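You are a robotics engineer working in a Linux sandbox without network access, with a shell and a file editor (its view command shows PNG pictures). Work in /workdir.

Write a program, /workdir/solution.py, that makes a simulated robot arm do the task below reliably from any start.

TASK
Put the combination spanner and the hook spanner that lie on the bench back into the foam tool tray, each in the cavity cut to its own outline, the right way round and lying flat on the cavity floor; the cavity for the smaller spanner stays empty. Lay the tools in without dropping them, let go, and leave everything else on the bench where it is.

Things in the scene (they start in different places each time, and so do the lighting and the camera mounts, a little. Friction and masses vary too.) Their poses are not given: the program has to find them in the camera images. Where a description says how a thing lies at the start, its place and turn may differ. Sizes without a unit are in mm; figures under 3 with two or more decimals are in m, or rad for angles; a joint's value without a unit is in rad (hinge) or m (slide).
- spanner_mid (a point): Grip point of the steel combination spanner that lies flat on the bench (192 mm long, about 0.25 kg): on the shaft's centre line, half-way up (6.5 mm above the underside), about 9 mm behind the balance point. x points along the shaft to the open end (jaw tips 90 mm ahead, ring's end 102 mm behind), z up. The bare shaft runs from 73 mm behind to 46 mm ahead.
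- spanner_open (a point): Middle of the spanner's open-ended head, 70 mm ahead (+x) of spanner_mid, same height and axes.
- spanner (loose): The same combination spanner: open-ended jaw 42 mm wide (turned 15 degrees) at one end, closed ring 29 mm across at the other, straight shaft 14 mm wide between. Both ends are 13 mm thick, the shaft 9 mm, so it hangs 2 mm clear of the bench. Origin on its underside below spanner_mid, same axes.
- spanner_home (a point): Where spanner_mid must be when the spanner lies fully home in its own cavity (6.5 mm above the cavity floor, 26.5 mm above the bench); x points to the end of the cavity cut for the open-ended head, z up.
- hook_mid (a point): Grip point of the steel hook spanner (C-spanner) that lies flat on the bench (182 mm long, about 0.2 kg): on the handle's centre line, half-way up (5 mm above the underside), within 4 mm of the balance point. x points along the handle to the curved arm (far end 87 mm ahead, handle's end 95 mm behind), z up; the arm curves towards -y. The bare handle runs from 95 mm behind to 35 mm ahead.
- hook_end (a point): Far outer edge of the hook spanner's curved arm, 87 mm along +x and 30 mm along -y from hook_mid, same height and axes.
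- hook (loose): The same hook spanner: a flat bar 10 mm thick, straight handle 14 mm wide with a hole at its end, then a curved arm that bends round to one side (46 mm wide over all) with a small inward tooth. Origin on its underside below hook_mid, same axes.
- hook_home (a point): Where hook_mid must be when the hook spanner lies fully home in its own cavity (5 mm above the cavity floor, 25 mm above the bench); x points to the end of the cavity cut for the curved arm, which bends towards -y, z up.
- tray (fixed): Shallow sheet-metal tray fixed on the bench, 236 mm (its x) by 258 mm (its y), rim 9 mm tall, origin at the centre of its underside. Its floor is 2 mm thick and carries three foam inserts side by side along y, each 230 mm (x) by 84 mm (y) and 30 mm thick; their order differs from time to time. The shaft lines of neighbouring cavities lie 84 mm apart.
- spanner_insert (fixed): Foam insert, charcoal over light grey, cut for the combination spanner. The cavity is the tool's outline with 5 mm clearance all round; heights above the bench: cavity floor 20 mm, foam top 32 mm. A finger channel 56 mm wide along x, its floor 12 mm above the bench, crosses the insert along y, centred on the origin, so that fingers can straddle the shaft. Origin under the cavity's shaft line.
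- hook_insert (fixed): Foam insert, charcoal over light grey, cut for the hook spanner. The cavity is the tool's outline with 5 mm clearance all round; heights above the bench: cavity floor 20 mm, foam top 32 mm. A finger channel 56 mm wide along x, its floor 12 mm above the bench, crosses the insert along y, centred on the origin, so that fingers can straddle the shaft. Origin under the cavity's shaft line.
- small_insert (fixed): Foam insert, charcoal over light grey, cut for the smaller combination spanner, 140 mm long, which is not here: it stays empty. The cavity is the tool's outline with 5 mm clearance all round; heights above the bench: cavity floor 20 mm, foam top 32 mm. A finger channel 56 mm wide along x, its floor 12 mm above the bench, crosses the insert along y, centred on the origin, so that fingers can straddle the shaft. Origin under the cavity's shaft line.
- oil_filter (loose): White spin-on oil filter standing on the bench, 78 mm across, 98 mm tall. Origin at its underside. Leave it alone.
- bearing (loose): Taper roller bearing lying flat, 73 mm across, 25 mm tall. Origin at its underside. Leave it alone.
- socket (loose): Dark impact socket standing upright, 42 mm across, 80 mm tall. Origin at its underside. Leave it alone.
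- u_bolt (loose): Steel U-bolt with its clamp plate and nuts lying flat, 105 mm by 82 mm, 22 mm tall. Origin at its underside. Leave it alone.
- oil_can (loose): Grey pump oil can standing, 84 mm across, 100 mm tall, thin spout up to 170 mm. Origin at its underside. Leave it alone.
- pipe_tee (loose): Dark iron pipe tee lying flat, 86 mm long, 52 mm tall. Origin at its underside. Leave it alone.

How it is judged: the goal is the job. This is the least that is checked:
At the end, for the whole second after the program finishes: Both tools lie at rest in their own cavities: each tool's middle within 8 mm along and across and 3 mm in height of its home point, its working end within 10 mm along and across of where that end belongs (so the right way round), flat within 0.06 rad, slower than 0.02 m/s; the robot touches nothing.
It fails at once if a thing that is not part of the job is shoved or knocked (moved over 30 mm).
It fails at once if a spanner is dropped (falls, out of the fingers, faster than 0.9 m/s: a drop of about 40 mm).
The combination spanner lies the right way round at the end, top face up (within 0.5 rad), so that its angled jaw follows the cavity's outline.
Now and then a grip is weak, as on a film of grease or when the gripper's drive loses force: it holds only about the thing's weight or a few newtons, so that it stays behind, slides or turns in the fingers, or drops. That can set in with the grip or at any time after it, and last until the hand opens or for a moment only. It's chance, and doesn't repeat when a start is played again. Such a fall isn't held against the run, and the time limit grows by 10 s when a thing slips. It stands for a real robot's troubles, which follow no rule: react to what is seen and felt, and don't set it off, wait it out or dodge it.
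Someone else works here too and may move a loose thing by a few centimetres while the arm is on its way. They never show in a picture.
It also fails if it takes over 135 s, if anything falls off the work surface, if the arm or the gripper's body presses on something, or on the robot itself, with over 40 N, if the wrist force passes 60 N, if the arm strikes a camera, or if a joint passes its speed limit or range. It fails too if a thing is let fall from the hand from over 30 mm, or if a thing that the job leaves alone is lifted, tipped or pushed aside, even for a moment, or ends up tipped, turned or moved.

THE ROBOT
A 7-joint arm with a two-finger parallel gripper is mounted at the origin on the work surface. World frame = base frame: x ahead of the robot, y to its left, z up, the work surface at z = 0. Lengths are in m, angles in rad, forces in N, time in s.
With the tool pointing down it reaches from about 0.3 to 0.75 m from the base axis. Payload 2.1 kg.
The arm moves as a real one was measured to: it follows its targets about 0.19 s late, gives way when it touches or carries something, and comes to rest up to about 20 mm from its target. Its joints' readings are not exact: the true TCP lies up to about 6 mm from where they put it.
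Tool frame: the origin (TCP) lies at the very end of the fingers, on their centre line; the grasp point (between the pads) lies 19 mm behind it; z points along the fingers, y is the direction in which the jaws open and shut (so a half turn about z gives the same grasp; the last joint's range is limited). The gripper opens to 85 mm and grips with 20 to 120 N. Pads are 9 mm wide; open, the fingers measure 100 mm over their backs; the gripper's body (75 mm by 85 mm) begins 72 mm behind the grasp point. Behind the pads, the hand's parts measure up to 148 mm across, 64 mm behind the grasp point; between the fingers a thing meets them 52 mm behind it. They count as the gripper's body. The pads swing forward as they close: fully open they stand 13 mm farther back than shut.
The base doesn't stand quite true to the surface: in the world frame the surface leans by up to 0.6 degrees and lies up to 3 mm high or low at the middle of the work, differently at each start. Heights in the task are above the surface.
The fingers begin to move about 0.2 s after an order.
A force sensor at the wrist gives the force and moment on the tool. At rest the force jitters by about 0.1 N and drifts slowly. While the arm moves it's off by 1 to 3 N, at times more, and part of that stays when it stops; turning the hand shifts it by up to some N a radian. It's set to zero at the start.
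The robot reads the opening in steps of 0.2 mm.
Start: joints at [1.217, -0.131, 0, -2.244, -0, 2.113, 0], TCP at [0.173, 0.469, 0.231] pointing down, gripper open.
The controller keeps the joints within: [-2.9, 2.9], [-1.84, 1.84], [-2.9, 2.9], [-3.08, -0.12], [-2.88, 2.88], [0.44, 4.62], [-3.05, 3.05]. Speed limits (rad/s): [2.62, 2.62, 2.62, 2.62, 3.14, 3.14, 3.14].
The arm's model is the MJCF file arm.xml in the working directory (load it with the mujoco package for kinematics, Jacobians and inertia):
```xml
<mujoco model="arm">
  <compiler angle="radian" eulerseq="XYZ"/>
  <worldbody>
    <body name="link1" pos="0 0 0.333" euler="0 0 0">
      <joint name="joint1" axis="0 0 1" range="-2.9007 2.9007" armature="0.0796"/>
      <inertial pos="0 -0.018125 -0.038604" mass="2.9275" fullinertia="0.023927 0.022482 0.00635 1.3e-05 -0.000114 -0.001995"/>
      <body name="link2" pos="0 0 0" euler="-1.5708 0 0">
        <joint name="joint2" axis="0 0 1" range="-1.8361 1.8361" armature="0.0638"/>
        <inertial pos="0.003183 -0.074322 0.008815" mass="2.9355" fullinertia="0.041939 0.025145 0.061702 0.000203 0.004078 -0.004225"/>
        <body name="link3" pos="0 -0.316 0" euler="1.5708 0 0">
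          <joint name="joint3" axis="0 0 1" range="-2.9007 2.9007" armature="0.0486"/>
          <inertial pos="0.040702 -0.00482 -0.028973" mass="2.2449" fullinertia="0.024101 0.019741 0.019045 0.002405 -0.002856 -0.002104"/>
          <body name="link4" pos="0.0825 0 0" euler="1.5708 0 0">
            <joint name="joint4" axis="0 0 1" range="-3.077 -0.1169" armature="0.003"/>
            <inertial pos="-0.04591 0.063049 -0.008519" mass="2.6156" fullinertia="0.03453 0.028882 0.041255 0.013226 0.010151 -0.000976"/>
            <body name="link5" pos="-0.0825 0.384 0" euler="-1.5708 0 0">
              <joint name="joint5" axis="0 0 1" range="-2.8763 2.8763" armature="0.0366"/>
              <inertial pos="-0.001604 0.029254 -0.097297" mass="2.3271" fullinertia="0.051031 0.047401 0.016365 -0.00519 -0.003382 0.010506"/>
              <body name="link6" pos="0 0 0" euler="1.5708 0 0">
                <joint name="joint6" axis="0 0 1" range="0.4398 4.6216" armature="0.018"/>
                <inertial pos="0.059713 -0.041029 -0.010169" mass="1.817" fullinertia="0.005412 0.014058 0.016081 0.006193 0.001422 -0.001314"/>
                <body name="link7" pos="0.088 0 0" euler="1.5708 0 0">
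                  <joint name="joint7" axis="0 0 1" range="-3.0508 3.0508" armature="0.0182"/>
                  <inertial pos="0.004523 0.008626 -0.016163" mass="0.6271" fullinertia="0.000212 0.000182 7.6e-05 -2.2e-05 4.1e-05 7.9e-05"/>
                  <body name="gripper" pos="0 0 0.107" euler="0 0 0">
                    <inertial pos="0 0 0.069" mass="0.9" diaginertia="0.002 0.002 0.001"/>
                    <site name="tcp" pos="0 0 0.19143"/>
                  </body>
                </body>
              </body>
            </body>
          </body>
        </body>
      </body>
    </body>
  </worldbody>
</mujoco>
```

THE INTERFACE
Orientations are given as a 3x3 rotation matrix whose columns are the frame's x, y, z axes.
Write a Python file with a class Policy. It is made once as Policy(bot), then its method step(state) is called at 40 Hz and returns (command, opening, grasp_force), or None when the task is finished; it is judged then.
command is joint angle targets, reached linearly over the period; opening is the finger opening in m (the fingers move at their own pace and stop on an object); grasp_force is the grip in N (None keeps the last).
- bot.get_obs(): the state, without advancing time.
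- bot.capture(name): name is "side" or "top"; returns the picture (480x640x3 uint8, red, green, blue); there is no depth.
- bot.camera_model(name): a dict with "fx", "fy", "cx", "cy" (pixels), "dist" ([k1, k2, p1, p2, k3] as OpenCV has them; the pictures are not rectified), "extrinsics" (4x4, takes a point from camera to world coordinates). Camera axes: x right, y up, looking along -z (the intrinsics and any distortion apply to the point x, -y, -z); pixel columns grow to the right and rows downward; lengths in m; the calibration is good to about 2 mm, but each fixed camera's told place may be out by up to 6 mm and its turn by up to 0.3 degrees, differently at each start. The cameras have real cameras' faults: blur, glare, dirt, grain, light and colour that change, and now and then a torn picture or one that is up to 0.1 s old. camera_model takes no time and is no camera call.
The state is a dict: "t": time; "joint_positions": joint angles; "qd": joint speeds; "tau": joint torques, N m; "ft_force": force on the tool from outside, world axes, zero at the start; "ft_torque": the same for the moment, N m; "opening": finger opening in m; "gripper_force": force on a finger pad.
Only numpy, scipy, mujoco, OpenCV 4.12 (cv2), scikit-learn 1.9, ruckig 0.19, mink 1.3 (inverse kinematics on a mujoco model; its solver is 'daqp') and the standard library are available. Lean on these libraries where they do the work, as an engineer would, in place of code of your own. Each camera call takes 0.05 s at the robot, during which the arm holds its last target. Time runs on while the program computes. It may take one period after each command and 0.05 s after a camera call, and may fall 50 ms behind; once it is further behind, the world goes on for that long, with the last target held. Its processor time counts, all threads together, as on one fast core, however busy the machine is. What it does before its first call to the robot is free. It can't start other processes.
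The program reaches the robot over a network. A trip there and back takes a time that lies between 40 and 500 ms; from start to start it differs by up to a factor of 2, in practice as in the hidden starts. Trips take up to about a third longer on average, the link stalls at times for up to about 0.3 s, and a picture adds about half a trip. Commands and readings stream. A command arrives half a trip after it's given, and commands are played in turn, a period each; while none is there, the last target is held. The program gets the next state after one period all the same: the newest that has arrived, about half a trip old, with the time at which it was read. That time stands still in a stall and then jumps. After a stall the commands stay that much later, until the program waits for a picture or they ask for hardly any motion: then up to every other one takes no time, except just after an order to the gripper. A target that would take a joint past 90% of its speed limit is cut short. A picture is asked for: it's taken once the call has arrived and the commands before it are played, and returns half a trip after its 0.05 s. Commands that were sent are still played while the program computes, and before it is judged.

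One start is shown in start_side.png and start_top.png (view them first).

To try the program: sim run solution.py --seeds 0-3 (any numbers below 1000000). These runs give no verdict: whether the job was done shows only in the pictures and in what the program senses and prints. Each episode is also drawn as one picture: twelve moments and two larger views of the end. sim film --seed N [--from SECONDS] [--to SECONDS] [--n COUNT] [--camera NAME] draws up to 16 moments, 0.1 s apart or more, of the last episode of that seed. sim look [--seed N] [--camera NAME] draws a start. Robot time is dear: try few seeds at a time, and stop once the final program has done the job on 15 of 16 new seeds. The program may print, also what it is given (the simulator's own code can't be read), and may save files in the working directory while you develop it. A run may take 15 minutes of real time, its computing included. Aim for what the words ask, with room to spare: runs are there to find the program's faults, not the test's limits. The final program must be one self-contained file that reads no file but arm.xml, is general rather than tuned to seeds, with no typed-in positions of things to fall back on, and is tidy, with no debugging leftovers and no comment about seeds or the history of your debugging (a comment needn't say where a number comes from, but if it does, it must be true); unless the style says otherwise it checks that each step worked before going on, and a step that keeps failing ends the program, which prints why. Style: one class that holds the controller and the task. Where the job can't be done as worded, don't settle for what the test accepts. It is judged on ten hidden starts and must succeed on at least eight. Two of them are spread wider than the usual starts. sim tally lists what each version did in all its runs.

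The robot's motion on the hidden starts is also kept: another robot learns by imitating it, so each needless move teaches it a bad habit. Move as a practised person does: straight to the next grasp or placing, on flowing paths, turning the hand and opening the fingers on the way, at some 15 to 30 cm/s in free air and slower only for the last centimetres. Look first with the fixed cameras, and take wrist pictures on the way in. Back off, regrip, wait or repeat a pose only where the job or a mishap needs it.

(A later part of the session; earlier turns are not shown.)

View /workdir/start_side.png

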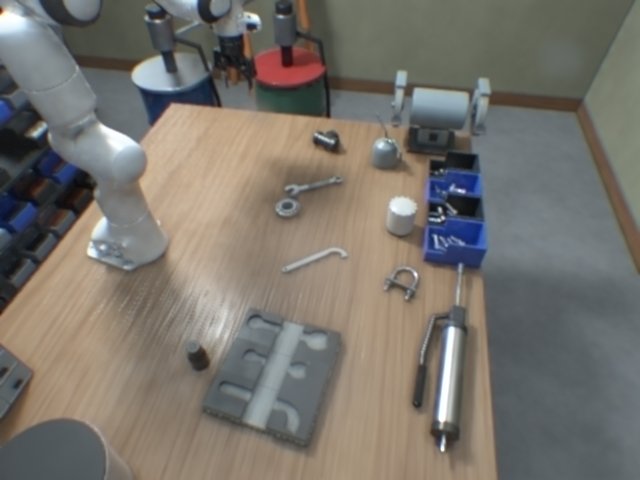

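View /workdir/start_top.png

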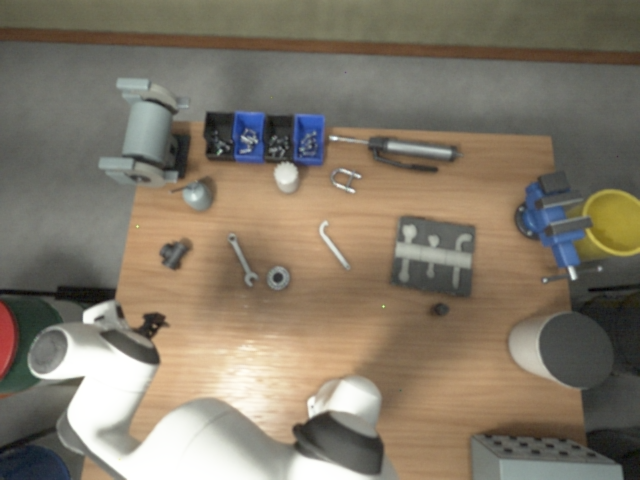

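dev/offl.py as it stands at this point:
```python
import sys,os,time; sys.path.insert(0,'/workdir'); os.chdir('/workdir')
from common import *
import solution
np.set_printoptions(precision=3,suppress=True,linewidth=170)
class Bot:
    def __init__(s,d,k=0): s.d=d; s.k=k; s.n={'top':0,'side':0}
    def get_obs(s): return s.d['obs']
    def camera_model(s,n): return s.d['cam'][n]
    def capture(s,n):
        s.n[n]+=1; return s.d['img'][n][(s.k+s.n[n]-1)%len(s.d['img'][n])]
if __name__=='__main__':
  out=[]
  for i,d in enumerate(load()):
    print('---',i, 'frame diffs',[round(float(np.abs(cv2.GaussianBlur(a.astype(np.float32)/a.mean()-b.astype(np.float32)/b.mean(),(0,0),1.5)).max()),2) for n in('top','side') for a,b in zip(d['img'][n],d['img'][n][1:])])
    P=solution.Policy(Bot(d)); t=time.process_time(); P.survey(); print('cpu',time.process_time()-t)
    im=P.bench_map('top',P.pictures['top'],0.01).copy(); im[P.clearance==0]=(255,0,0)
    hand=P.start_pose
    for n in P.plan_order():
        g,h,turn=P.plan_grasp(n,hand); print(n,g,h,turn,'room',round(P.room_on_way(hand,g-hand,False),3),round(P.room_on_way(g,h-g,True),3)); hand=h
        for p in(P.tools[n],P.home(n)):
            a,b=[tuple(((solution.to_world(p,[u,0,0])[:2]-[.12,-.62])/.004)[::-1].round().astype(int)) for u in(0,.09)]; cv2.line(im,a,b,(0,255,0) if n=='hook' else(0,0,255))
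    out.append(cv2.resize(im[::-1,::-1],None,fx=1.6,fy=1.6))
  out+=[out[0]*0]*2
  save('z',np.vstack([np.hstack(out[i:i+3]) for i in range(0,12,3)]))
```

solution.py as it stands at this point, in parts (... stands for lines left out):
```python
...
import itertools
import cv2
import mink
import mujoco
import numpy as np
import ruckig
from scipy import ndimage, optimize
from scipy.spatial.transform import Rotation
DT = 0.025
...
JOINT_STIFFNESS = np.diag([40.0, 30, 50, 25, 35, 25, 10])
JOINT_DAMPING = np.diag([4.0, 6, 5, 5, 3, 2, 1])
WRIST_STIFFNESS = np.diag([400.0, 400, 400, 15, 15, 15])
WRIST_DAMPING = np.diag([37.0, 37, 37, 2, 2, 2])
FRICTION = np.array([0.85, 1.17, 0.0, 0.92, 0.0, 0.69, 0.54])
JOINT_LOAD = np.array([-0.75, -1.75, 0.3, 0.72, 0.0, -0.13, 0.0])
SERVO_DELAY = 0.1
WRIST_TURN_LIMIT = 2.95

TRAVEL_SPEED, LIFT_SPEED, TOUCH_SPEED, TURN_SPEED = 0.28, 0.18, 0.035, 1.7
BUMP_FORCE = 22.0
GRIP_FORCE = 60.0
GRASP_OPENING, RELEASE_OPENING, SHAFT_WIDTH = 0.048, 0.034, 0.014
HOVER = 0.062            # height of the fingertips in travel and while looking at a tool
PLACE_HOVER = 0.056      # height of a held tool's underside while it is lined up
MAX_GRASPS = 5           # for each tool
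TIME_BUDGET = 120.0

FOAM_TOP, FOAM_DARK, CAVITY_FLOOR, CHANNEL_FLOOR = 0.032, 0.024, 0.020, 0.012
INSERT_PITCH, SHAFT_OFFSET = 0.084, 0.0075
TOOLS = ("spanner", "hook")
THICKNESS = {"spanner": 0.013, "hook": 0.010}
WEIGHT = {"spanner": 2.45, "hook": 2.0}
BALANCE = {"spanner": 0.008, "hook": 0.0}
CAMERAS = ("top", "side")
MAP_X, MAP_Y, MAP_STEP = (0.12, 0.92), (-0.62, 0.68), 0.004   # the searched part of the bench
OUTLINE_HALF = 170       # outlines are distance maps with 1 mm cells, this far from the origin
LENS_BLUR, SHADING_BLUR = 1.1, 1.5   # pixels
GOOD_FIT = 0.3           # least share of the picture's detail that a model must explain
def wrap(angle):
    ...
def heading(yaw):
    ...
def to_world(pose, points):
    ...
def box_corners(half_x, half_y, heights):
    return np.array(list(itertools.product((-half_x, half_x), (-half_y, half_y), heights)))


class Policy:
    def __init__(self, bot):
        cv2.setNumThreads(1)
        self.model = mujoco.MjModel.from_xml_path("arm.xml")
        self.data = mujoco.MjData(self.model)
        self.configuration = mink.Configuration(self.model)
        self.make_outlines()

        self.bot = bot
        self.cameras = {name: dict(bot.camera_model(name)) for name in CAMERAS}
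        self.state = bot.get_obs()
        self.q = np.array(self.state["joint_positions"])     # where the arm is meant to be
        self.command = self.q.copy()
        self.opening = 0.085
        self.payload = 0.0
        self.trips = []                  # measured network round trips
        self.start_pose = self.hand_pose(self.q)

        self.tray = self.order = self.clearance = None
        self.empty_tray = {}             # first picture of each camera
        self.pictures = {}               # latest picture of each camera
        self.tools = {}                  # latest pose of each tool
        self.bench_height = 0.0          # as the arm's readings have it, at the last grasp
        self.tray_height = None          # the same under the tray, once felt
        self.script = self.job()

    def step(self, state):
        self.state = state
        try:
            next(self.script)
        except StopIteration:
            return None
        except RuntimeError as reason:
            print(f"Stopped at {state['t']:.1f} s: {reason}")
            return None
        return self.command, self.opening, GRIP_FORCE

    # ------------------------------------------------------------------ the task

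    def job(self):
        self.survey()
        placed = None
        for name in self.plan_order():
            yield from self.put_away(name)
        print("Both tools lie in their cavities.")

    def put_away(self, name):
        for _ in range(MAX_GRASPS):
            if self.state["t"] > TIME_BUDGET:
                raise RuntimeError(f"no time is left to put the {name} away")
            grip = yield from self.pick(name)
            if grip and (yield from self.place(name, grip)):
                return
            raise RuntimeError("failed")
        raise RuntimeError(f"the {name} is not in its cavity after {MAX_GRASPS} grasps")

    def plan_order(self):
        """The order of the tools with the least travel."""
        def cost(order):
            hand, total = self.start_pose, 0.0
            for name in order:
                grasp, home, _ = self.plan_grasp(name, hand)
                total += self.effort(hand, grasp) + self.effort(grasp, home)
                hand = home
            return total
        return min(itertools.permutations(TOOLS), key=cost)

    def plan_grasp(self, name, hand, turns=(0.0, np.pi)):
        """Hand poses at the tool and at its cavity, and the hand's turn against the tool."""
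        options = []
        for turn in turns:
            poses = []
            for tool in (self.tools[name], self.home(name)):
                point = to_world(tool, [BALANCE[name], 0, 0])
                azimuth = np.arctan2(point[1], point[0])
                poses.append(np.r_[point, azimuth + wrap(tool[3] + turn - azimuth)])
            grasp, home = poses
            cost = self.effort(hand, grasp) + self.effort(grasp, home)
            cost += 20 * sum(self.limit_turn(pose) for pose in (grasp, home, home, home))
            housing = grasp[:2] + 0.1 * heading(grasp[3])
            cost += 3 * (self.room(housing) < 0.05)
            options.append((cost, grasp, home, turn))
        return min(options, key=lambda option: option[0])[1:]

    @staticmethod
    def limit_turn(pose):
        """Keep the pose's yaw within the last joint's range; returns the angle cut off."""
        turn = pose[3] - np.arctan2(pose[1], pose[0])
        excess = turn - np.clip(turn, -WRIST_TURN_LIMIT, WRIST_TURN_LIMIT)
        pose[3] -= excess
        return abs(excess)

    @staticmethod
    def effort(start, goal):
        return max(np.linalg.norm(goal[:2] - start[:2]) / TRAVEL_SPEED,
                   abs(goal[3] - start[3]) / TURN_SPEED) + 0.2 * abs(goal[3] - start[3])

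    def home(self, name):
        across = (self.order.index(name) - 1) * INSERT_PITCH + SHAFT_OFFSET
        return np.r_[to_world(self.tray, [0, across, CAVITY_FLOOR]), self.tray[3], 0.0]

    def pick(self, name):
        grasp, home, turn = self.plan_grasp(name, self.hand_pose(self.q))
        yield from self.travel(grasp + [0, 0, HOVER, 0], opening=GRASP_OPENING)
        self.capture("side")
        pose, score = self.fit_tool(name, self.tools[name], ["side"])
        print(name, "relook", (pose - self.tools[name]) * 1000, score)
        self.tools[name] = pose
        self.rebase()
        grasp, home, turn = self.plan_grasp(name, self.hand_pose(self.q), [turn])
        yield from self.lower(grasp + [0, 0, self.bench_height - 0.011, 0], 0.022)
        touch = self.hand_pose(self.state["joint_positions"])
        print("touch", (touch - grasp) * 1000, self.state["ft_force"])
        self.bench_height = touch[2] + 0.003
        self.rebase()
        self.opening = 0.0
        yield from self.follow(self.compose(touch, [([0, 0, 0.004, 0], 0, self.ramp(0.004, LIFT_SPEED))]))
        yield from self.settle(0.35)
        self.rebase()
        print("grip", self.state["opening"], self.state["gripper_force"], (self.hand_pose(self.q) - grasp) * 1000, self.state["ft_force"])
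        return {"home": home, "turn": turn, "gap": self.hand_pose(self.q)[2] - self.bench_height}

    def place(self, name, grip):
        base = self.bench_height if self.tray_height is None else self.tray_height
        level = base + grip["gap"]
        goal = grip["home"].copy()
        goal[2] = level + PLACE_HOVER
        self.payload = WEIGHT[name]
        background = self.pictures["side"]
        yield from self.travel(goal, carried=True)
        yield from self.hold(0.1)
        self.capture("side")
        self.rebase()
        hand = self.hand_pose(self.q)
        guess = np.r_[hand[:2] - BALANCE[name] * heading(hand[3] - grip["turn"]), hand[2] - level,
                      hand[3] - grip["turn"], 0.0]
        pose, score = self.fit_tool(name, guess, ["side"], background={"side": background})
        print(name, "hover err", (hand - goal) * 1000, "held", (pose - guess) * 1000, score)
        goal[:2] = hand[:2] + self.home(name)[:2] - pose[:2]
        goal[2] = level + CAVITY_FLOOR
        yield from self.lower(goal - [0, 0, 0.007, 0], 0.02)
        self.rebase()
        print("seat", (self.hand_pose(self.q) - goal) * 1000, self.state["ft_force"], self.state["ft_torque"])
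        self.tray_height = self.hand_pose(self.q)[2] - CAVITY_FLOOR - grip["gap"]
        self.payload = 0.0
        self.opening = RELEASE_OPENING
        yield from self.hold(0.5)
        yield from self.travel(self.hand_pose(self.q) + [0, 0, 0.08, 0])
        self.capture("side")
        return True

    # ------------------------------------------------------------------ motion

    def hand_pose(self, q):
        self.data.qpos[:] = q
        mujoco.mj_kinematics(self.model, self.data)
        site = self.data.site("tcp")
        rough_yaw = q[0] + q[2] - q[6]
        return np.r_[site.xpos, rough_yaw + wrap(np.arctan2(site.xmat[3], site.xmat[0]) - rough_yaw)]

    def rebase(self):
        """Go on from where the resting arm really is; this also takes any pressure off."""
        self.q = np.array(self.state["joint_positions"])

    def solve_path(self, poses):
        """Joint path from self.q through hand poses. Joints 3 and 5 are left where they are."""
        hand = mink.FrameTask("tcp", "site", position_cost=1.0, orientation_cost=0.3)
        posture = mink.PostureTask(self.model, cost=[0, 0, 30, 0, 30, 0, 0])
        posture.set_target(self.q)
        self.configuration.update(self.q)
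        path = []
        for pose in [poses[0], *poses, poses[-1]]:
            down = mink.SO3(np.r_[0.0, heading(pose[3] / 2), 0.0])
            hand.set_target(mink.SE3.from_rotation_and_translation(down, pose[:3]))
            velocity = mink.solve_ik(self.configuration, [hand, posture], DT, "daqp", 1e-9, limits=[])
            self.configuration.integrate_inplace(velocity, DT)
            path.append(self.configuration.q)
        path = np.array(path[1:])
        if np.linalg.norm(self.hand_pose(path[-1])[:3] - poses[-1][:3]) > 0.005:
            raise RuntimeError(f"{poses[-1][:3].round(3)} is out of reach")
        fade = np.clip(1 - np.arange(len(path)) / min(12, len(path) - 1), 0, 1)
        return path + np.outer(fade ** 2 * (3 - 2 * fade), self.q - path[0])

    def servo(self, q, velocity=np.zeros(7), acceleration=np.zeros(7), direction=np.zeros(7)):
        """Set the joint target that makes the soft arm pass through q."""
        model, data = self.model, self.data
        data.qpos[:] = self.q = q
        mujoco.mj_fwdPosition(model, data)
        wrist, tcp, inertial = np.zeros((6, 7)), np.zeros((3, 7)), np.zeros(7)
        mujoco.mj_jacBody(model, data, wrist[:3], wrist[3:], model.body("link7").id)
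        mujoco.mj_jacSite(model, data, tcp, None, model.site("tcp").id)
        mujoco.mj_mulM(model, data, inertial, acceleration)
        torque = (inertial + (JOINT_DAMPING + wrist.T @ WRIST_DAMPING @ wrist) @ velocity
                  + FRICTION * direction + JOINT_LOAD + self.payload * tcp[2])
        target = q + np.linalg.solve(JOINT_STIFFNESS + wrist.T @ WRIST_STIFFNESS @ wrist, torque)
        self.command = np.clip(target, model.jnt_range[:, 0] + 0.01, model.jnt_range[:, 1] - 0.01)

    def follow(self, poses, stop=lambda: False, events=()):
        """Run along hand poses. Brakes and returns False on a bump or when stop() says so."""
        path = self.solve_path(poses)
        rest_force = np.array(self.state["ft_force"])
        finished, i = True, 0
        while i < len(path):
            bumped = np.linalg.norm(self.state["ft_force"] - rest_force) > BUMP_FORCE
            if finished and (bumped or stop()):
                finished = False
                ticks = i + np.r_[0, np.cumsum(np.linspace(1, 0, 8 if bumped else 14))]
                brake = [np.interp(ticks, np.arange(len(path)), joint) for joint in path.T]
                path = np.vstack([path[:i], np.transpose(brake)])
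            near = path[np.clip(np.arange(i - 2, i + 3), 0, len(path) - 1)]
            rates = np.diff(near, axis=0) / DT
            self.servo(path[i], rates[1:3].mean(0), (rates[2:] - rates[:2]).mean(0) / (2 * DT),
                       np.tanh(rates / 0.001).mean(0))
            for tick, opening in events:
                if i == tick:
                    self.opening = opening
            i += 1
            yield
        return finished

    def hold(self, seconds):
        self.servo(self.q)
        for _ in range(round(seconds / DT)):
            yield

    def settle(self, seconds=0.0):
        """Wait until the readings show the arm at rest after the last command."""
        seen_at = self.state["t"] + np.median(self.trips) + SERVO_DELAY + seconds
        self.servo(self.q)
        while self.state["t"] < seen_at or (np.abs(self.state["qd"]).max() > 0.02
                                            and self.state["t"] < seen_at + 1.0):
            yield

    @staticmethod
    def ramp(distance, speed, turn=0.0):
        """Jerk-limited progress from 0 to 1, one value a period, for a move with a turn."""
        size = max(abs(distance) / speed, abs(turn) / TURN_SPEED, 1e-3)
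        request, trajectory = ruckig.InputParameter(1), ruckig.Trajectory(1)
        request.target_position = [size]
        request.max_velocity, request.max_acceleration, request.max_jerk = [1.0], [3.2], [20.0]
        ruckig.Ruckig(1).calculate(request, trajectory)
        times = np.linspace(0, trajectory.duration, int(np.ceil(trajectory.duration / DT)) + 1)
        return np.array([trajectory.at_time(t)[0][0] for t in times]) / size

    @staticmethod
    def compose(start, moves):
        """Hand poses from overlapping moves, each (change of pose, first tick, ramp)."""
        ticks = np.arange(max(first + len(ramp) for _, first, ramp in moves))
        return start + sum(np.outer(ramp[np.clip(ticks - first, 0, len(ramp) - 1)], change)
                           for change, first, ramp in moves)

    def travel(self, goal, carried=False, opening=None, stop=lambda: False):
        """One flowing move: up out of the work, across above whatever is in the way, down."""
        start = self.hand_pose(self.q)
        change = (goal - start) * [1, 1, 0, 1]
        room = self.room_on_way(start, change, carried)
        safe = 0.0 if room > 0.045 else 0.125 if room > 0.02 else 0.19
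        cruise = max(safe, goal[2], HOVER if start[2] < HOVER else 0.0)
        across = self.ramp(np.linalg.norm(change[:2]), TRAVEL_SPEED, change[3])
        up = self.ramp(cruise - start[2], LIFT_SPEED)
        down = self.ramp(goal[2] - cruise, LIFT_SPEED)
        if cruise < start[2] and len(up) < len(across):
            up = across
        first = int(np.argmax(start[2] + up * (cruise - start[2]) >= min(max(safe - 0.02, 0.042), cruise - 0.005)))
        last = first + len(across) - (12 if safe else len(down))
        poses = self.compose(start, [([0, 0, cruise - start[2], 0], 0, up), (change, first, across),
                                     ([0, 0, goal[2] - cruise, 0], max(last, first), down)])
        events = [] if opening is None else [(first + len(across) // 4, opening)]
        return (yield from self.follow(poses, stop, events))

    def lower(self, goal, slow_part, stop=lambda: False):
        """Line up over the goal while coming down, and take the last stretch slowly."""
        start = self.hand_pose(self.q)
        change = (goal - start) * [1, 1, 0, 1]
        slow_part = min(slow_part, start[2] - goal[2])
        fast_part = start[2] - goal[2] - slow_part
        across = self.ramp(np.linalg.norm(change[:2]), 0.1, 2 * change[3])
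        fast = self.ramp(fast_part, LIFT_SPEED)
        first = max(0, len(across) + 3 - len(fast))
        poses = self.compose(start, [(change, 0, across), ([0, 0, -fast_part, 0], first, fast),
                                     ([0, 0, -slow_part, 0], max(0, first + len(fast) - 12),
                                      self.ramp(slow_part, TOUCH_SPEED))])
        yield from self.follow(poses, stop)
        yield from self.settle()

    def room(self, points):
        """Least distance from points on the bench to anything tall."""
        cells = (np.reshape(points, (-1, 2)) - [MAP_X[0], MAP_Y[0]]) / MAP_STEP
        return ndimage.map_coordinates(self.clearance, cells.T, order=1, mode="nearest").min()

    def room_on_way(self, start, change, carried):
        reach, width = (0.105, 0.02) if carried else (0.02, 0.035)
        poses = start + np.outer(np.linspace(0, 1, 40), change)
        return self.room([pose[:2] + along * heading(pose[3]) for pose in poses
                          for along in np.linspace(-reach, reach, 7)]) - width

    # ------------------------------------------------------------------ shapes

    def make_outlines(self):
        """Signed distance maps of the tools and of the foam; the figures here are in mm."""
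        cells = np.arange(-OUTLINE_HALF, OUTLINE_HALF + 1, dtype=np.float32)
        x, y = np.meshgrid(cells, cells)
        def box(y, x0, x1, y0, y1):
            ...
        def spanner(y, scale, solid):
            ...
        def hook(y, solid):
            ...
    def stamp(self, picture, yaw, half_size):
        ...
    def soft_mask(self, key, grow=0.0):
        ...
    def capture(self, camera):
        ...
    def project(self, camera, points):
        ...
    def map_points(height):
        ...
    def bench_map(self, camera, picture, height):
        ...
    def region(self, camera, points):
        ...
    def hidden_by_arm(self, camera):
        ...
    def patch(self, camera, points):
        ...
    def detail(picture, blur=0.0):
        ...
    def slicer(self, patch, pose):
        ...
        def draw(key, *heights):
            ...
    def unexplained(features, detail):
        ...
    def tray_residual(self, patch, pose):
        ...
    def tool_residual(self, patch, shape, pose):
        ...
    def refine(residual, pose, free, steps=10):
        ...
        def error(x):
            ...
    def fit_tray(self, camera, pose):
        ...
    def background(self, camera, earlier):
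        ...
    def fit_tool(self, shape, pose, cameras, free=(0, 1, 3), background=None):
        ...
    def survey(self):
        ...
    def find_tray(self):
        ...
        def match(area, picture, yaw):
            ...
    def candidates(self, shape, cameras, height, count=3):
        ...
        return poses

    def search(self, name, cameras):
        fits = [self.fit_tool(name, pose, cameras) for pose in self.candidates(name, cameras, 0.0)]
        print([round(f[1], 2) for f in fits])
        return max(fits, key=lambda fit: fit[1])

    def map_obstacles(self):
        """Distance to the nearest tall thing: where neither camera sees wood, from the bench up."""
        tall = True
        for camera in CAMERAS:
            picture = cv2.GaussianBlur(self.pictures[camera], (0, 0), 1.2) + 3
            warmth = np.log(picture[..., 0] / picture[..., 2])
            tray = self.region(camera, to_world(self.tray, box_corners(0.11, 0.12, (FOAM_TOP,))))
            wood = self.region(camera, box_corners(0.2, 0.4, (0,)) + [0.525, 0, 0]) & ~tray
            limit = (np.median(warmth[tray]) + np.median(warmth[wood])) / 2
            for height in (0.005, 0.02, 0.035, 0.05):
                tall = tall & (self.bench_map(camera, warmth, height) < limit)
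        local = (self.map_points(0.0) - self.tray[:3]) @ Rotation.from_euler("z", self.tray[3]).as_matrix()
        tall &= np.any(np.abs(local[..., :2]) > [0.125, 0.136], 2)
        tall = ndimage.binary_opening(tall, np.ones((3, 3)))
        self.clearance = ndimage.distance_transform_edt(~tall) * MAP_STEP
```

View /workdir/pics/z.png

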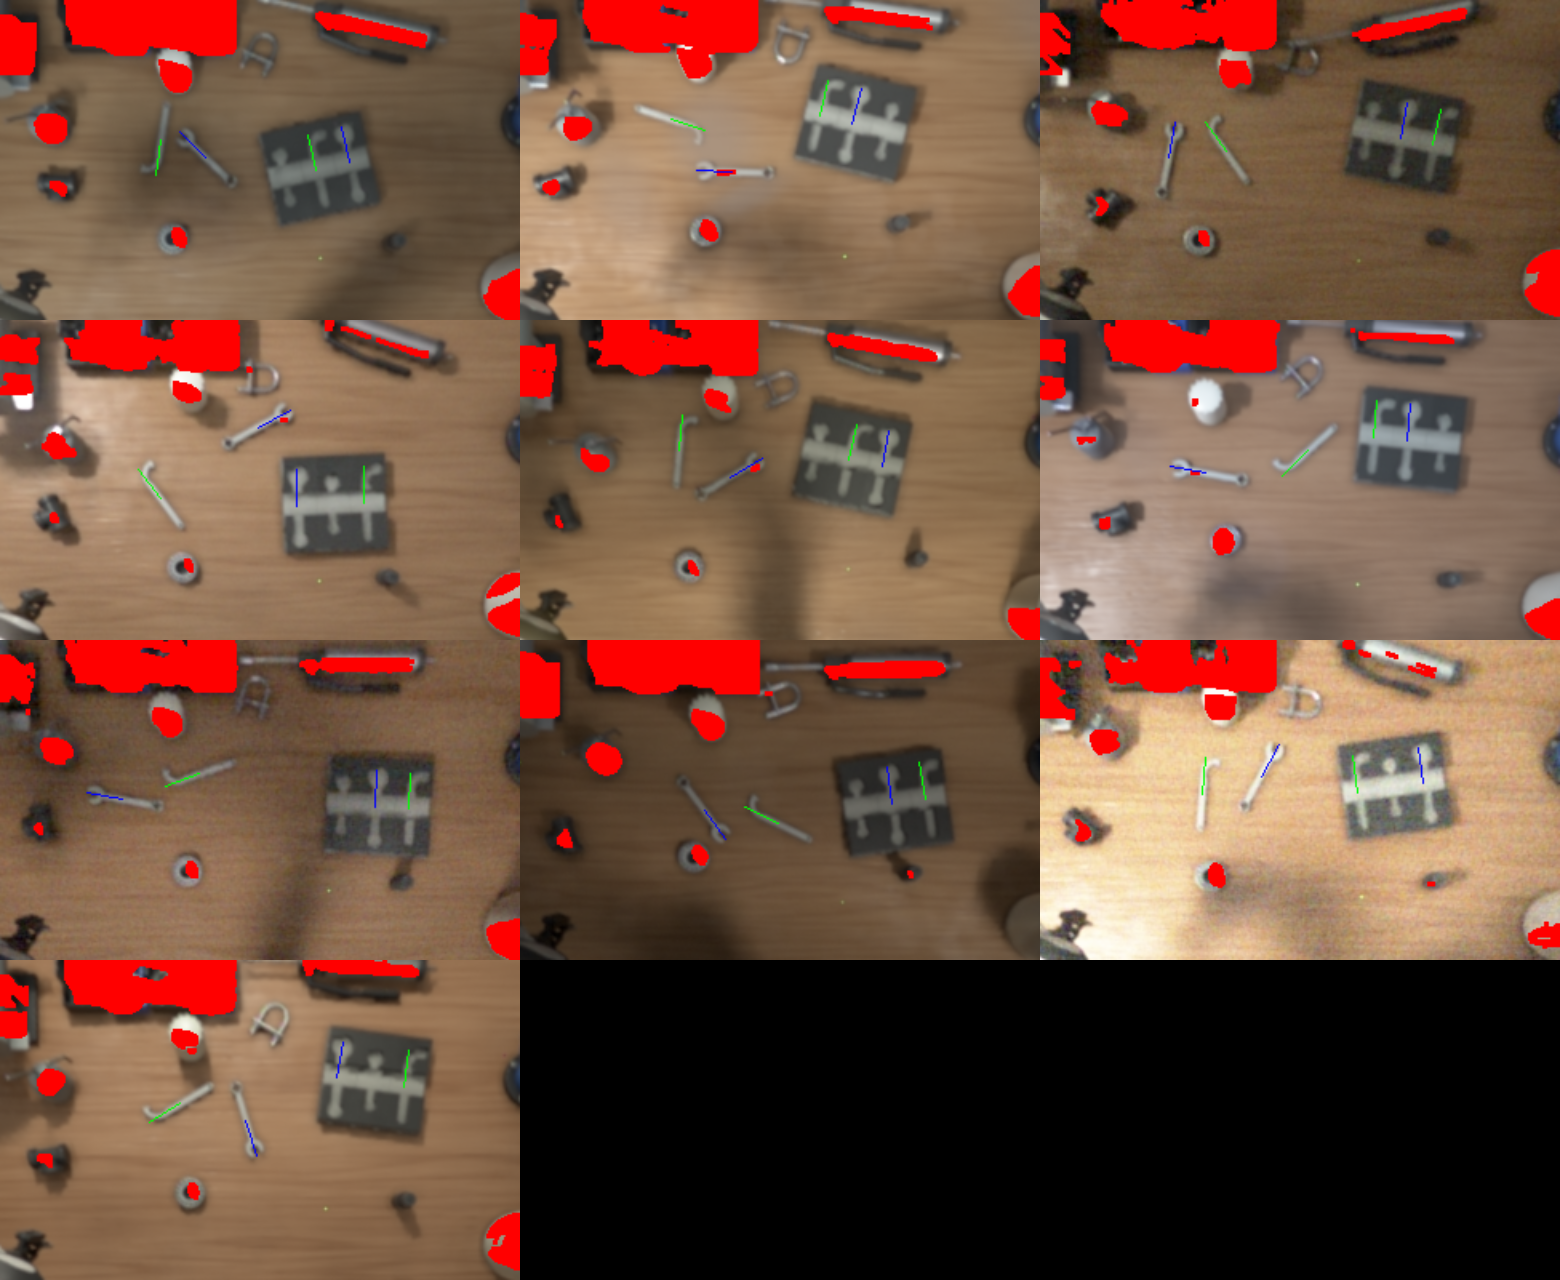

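```bash
cd /workdir; python - <<'E'
s=open('solution.py').read()
a=s.index('    def map_obstacles')
s=s[:a]+'''    def map_obstacles(self):
        """Distance maps to anything that is not wood, and to what of it stands tall."""
        not_wood = {}
        for camera in CAMERAS:
            picture = cv2.GaussianBlur(self.pictures[camera], (0, 0), 1.2)
            bench = cv2.medianBlur(picture.astype(np.uint8), 101)
            change = np.log((picture + 5) / (bench + np.float32(5)))
            not_wood[camera] = np.float32((np.abs(change.mean(2)) > 0.35) | (change[..., 2] - change[..., 0] > 0.17))
        known = self.hidden_by_arm("top") | self.region("top", to_world(self.tray, box_corners(0.13, 0.14, (0, FOAM_TOP))))
        for pose in self.tools.values():
            known |= self.region("top", to_world(pose, box_corners(0.108, 0.035, (0.01,)) - [0.005, 0.01, 0]))
        not_wood["top"][known] = 0
        things = self.bench_map("top", not_wood["top"], 0.02) > 0.5
        tall = np.all([self.bench_map(camera, not_wood[camera], height) > 0.5
                       for camera in CAMERAS for height in (0.03, 0.055, 0.08)], 0)
        self.clearance = {kind: ndimage.distance_transform_edt(~ndimage.binary_opening(mask, np.ones((4, 4)))) * MAP_STEP
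                          for kind, mask in (("any", things), ("tall", tall))}
'''
a=s.index('    def room(self'); b=s.index('    # ------------------------------------------------------------------ shapes')
s=s[:a]+'''    def room(self, points, kind):
        """Least distance from points on the bench to an obstacle of a kind."""
        cells = (np.reshape(points, (-1, 2)) - [MAP_X[0], MAP_Y[0]]) / MAP_STEP
        return ndimage.map_coordinates(self.clearance[kind], cells.T, order=1, mode="nearest").min()

    def safe_height(self, start, change, carried):
        """How high a move must go: low over bare bench, else over the things or the can's spout."""
        reach, width = (0.105, 0.015) if carried else (0.02, 0.04)
        swept = [pose[:2] + along * heading(pose[3]) for along in np.linspace(-reach, reach, 7)
                 for pose in start + np.outer(np.linspace(0, 1, 40), change)]
        if self.room(swept, "tall") < width + 0.015:
            return OVER_SPOUT
        return OVER_THINGS if self.room(swept, "any") < width + 0.03 else 0.0

'''+s[b:]
s=s.replace('''        room = self.room_on_way(start, change, carried)
        safe = 0.0 if room > 0.045 else 0.125 if room > 0.02 else 0.19
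''','''        safe = self.safe_height(start, change, carried)
''').replace('self.room(housing)','self.room(housing, "tall")').replace("MAX_GRASPS = 5 ","OVER_THINGS, OVER_SPOUT = 0.12, 0.19\nMAX_GRASPS = 5 ")
open('solution.py','w').write(s)
s=open('dev/offl.py').read()
s=s.replace("im[P.clearance==0]=(255,0,0)","im[P.clearance['any']==0]=(255,255,0); im[P.clearance['tall']==0]=(255,0,0)").replace("round(P.room_on_way(hand,g-hand,False),3),round(P.room_on_way(g,h-g,True),3)","P.safe_height(hand,g-hand,False),P.safe_height(g,h-g,True)")
open('dev/offl.py','w').write(s)
E
cat > dev/tail.py <<'E'

import pickle as _pk, time as _tm
_Base=Policy
np.set_printoptions(precision=2,suppress=True,linewidth=170)
class _Bot:
    def __init__(s,bot): s.bot=bot; s.pics=[]
    def get_obs(s): return s.bot.get_obs()
    def camera_model(s,n): return s.bot.camera_model(n)
    def capture(s,n):
        im=s.bot.capture(n); s.pics.append((n,im,s.bot.get_obs())); return im
class Policy(_Base):
    def __init__(s,bot):
        s._log=[]; s._fits=[]; super().__init__(_Bot(bot))
    def fit_tool(s,shape,pose,cameras,*a,**k):
        r=super().fit_tool(shape,pose,cameras,*a,**k); s._fits.append((len(s.bot.pics)-1,shape,pose.copy(),r,list(cameras))); return r
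    def step(s,st):
        try: r=super().step(st)
        except Exception:
            import traceback; print(traceback.format_exc()); r=None
        s._log.append((s.state,s.q.copy(),s.command.copy(),s.opening,s.payload))
        if r is None:
            f='/workdir/data/r_%d.pkl'%int(_tm.time()*1000); print(f)
            _pk.dump(dict(log=s._log,pics=s.bot.pics,fits=s._fits,cam={n:s.bot.camera_model(n) for n in CAMERAS},cam2=s.cameras,tray=s.tray,order=s.order),open(f,'wb'))
        return r
E
cat > dev/go.sh <<'E'
cd /workdir; cat solution.py dev/tail.py $2 > dev/logged.py; sim run dev/logged.py --seeds $1
E
cd dev; export OMP_NUM_THREADS=1 OPENBLAS_NUM_THREADS=1; python offl.py | grep room; sh go.sh 2-3
```

View /workdir/pics/z.png

```text
hook [0.569 0.275 0.    2.982] [ 0.493 -0.113  0.02   0.222] 0.0 room 0.0 0.19
spanner [0.53  0.17  0.    0.808] [ 0.519 -0.193  0.02   0.222] 0.0 room 0.0 0.0
spanner [0.488 0.156 0.    1.532] [ 0.617 -0.154  0.02  -0.245] 0.0 room 0.19 0.0
hook [ 0.619  0.3    0.    -1.885] [ 0.629 -0.071  0.02  -0.245] 0.0 room 0.0 0.0
spanner [ 0.531  0.355  0.    -0.2  ] [ 0.582 -0.224  0.02  -0.205] 0.0 room 0.19 0.12
hook [0.538 0.213 0.    0.623] [ 0.557 -0.305  0.02  -0.205] 0.0 room 0.0 0.12
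hook [0.473 0.277 0.    0.645] [ 0.461 -0.234  0.02   0.042] 0.0 room 0.0 0.0
spanner [ 0.653  0.024  0.    -1.061] [ 0.462 -0.066  0.02   0.042] 0.0 room 0.0 0.0
hook [ 0.591  0.28   0.    -0.084] [ 0.568 -0.144  0.02  -0.212] 0.0 room 0.0 0.19
spanner [ 0.529  0.144  0.    -1.033] [ 0.559 -0.228  0.02  -0.212] 0.0 room 0.0 0.0
spanner [0.536 0.271 0.    1.39 ] [ 0.625 -0.24   0.02  -0.108] 0.0 room 0.19 0.12
hook [0.59  0.007 0.    2.308] [ 0.626 -0.155  0.02  -0.108] 0.0 room 0.0 0.0
spanner [0.52  0.38  0.    1.397] [ 0.509 -0.26   0.02  -0.06 ] 0.0 room 0.0 0.0
hook [ 0.583  0.178  0.    -1.234] [ 0.496 -0.343  0.02  -3.202] 3.141592653589793 room 0.0 0.12
spanner [0.486 0.212 0.    0.636] [ 0.517 -0.25   0.02  -3.001] 3.141592653589793 room 0.12 0.12
hook [ 0.46   0.034  0.    -2.024] [ 0.521 -0.334  0.02  -3.001] 3.141592653589793 room 0.0 0.12
hook [ 0.534  0.271  0.    -0.071] [ 0.537 -0.115  0.02   0.139] 0.0 room 0.12 0.0
spanner [ 0.585  0.12   0.    -0.503] [ 0.568 -0.28   0.02   0.139] 0.0 room 0.0 0.12
hook [0.559 0.228 0.    2.107] [ 0.601 -0.332  0.02  -0.136] 0.0 room 0.12 0.12
spanner [ 0.507  0.06   0.    -2.832] [ 0.632 -0.167  0.02  -0.136] 0.0 room 0.0 0.0
seed 2: ran (34.43 s, 2.1 s of it while the program computed)
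  peaks (forces smoothed over 0.04 s; joint_speed as a share of its limit): {'wrist_N': 10.31, 'joint_speed': 0.23}; upsets: ['spanner was moved 19 mm at 4.6 s']
  printed:
    tray ('hook', 'spanner', 'small') [[0.5715, -0.2302, -0.2086], [0.5729, -0.2302, -0.2008]] [0.52 0.69]
    [np.float64(0.78), np.float64(0.38), np.float64(0.44)]
    spanner (array([0.52, 0.36, 0.  , 6.08, 0.  ]), np.float64(0.7784987926911996))
    [np.float64(0.81), np.float64(0.57), np.float64(0.37)]
    hook (array([0.54, 0.21, 0.  , 0.62, 0.  ]), np.float64(0.8131312032592041))
    spanner relook [16.43  3.66  0.    2.23  0.  ] 0.7002535458869645
    touch [2.58 2.17 1.63 0.9 ] [-4.22 -2.62  7.47]
    grip 0.01216 27.219783127419532 [2.86 2.4  5.12 0.95] [-1.72 -1.05 -1.48]
    spanner hover err [ 2.   -0.33  4.52  0.82] held [ 8.09  7.25  0.   71.43  0.  ] -0.5140955950437833
    seat [ 4.22 -1.3  -1.73  0.99] [-1.82 -0.96  0.03] [ 0.06 -0.04 -0.02]
    hook relook [ 0.29 -0.69  0.    3.02  0.  ] 0.796538190072914
    touch [ 3.3   1.26  0.27 -0.14] [-3.24 -1.6   6.25]
    grip 0.010184 60.23284278629944 [ 3.71  1.18  3.74 -0.49] [-0.72 -1.05 -0.58]
    hook hover err [-0.3   0.11 -1.48  0.07] held [-5.57  6.56  0.   42.04  0.  ] 0.19677321614506027
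    seat [ 2.81 -1.   -2.76  0.96] [-2.69 -0.97 -0.2 ] [ 0.16  0.17 -0.03]
    Both tools lie in their cavities.
    /workdir/data/r_1799223600496.pkl
seed 3: ran (30.17 s, 1.77 s of it while the program computed)
  peaks (forces smoothed over 0.04 s; joint_speed as a share of its limit): {'wrist_N': 10.4, 'joint_speed': 0.54}; upsets: ['spanner was moved 25 mm at 5.7 s']
  printed:
    tray ('hook', 'small', 'spanner') [[0.4555, -0.1569, 0.0411], [0.4597, -0.1578, 0.0424]] [0.71 0.61]
    [np.float64(0.75), np.float64(0.42), np.float64(0.35)]
    spanner (array([0.65, 0.03, 0.  , 5.22, 0.  ]), np.float64(0.7469008741186207))
    [np.float64(0.77), np.float64(0.28), np.float64(0.27)]
    hook (array([0.47, 0.28, 0.  , 0.65, 0.  ]), np.float64(0.7689869298968715))
    hook relook [ 1.09 -3.47  0.    3.25  0.  ] 0.8725884445657077
    touch [ 2.79  1.62 -2.25  0.49] [-1.82 -1.71  5.34]
    grip 0.010032000000000001 60.2127205155557 [3.1  1.79 1.34 0.48] [ 0.33 -0.99 -1.43]
    hook hover err [ 2.2  -1.05  1.52  0.31] held [2.04 3.91 0.   9.94 0.  ] 0.6477672821872746
    seat [ 1.48 -0.56 -1.74  0.91] [-1.22  0.36  1.18] [ 0.61  0.39 -0.02]
    spanner relook [-15.26  19.17   0.    41.92   0.  ] 0.738870004502944
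    touch [ 3.03 -0.67 -0.87  0.21] [-3.56 -2.28  5.38]
    grip 0.010184 59.482631404425774 [ 4.44 -0.55  2.57  0.25] [-0.91 -2.33 -0.2 ]
    spanner hover err [-0.63 -0.38 -0.44  1.75] held [ -3.11  -1.55   0.   -42.49   0.  ] 0.7370257477932083
    seat [ 3.89 -2.21  0.3  -0.56] [-0.96 -0.34  1.2 ] [0.28 0.37 0.03]
    Both tools lie in their cavities.
    /workdir/data/r_1799223589447.pkl
seed 2 drawn, picture: /workdir/pics/film_14_2.png
seed 3 drawn, picture: /workdir/pics/film_14_3.png
2 run
```

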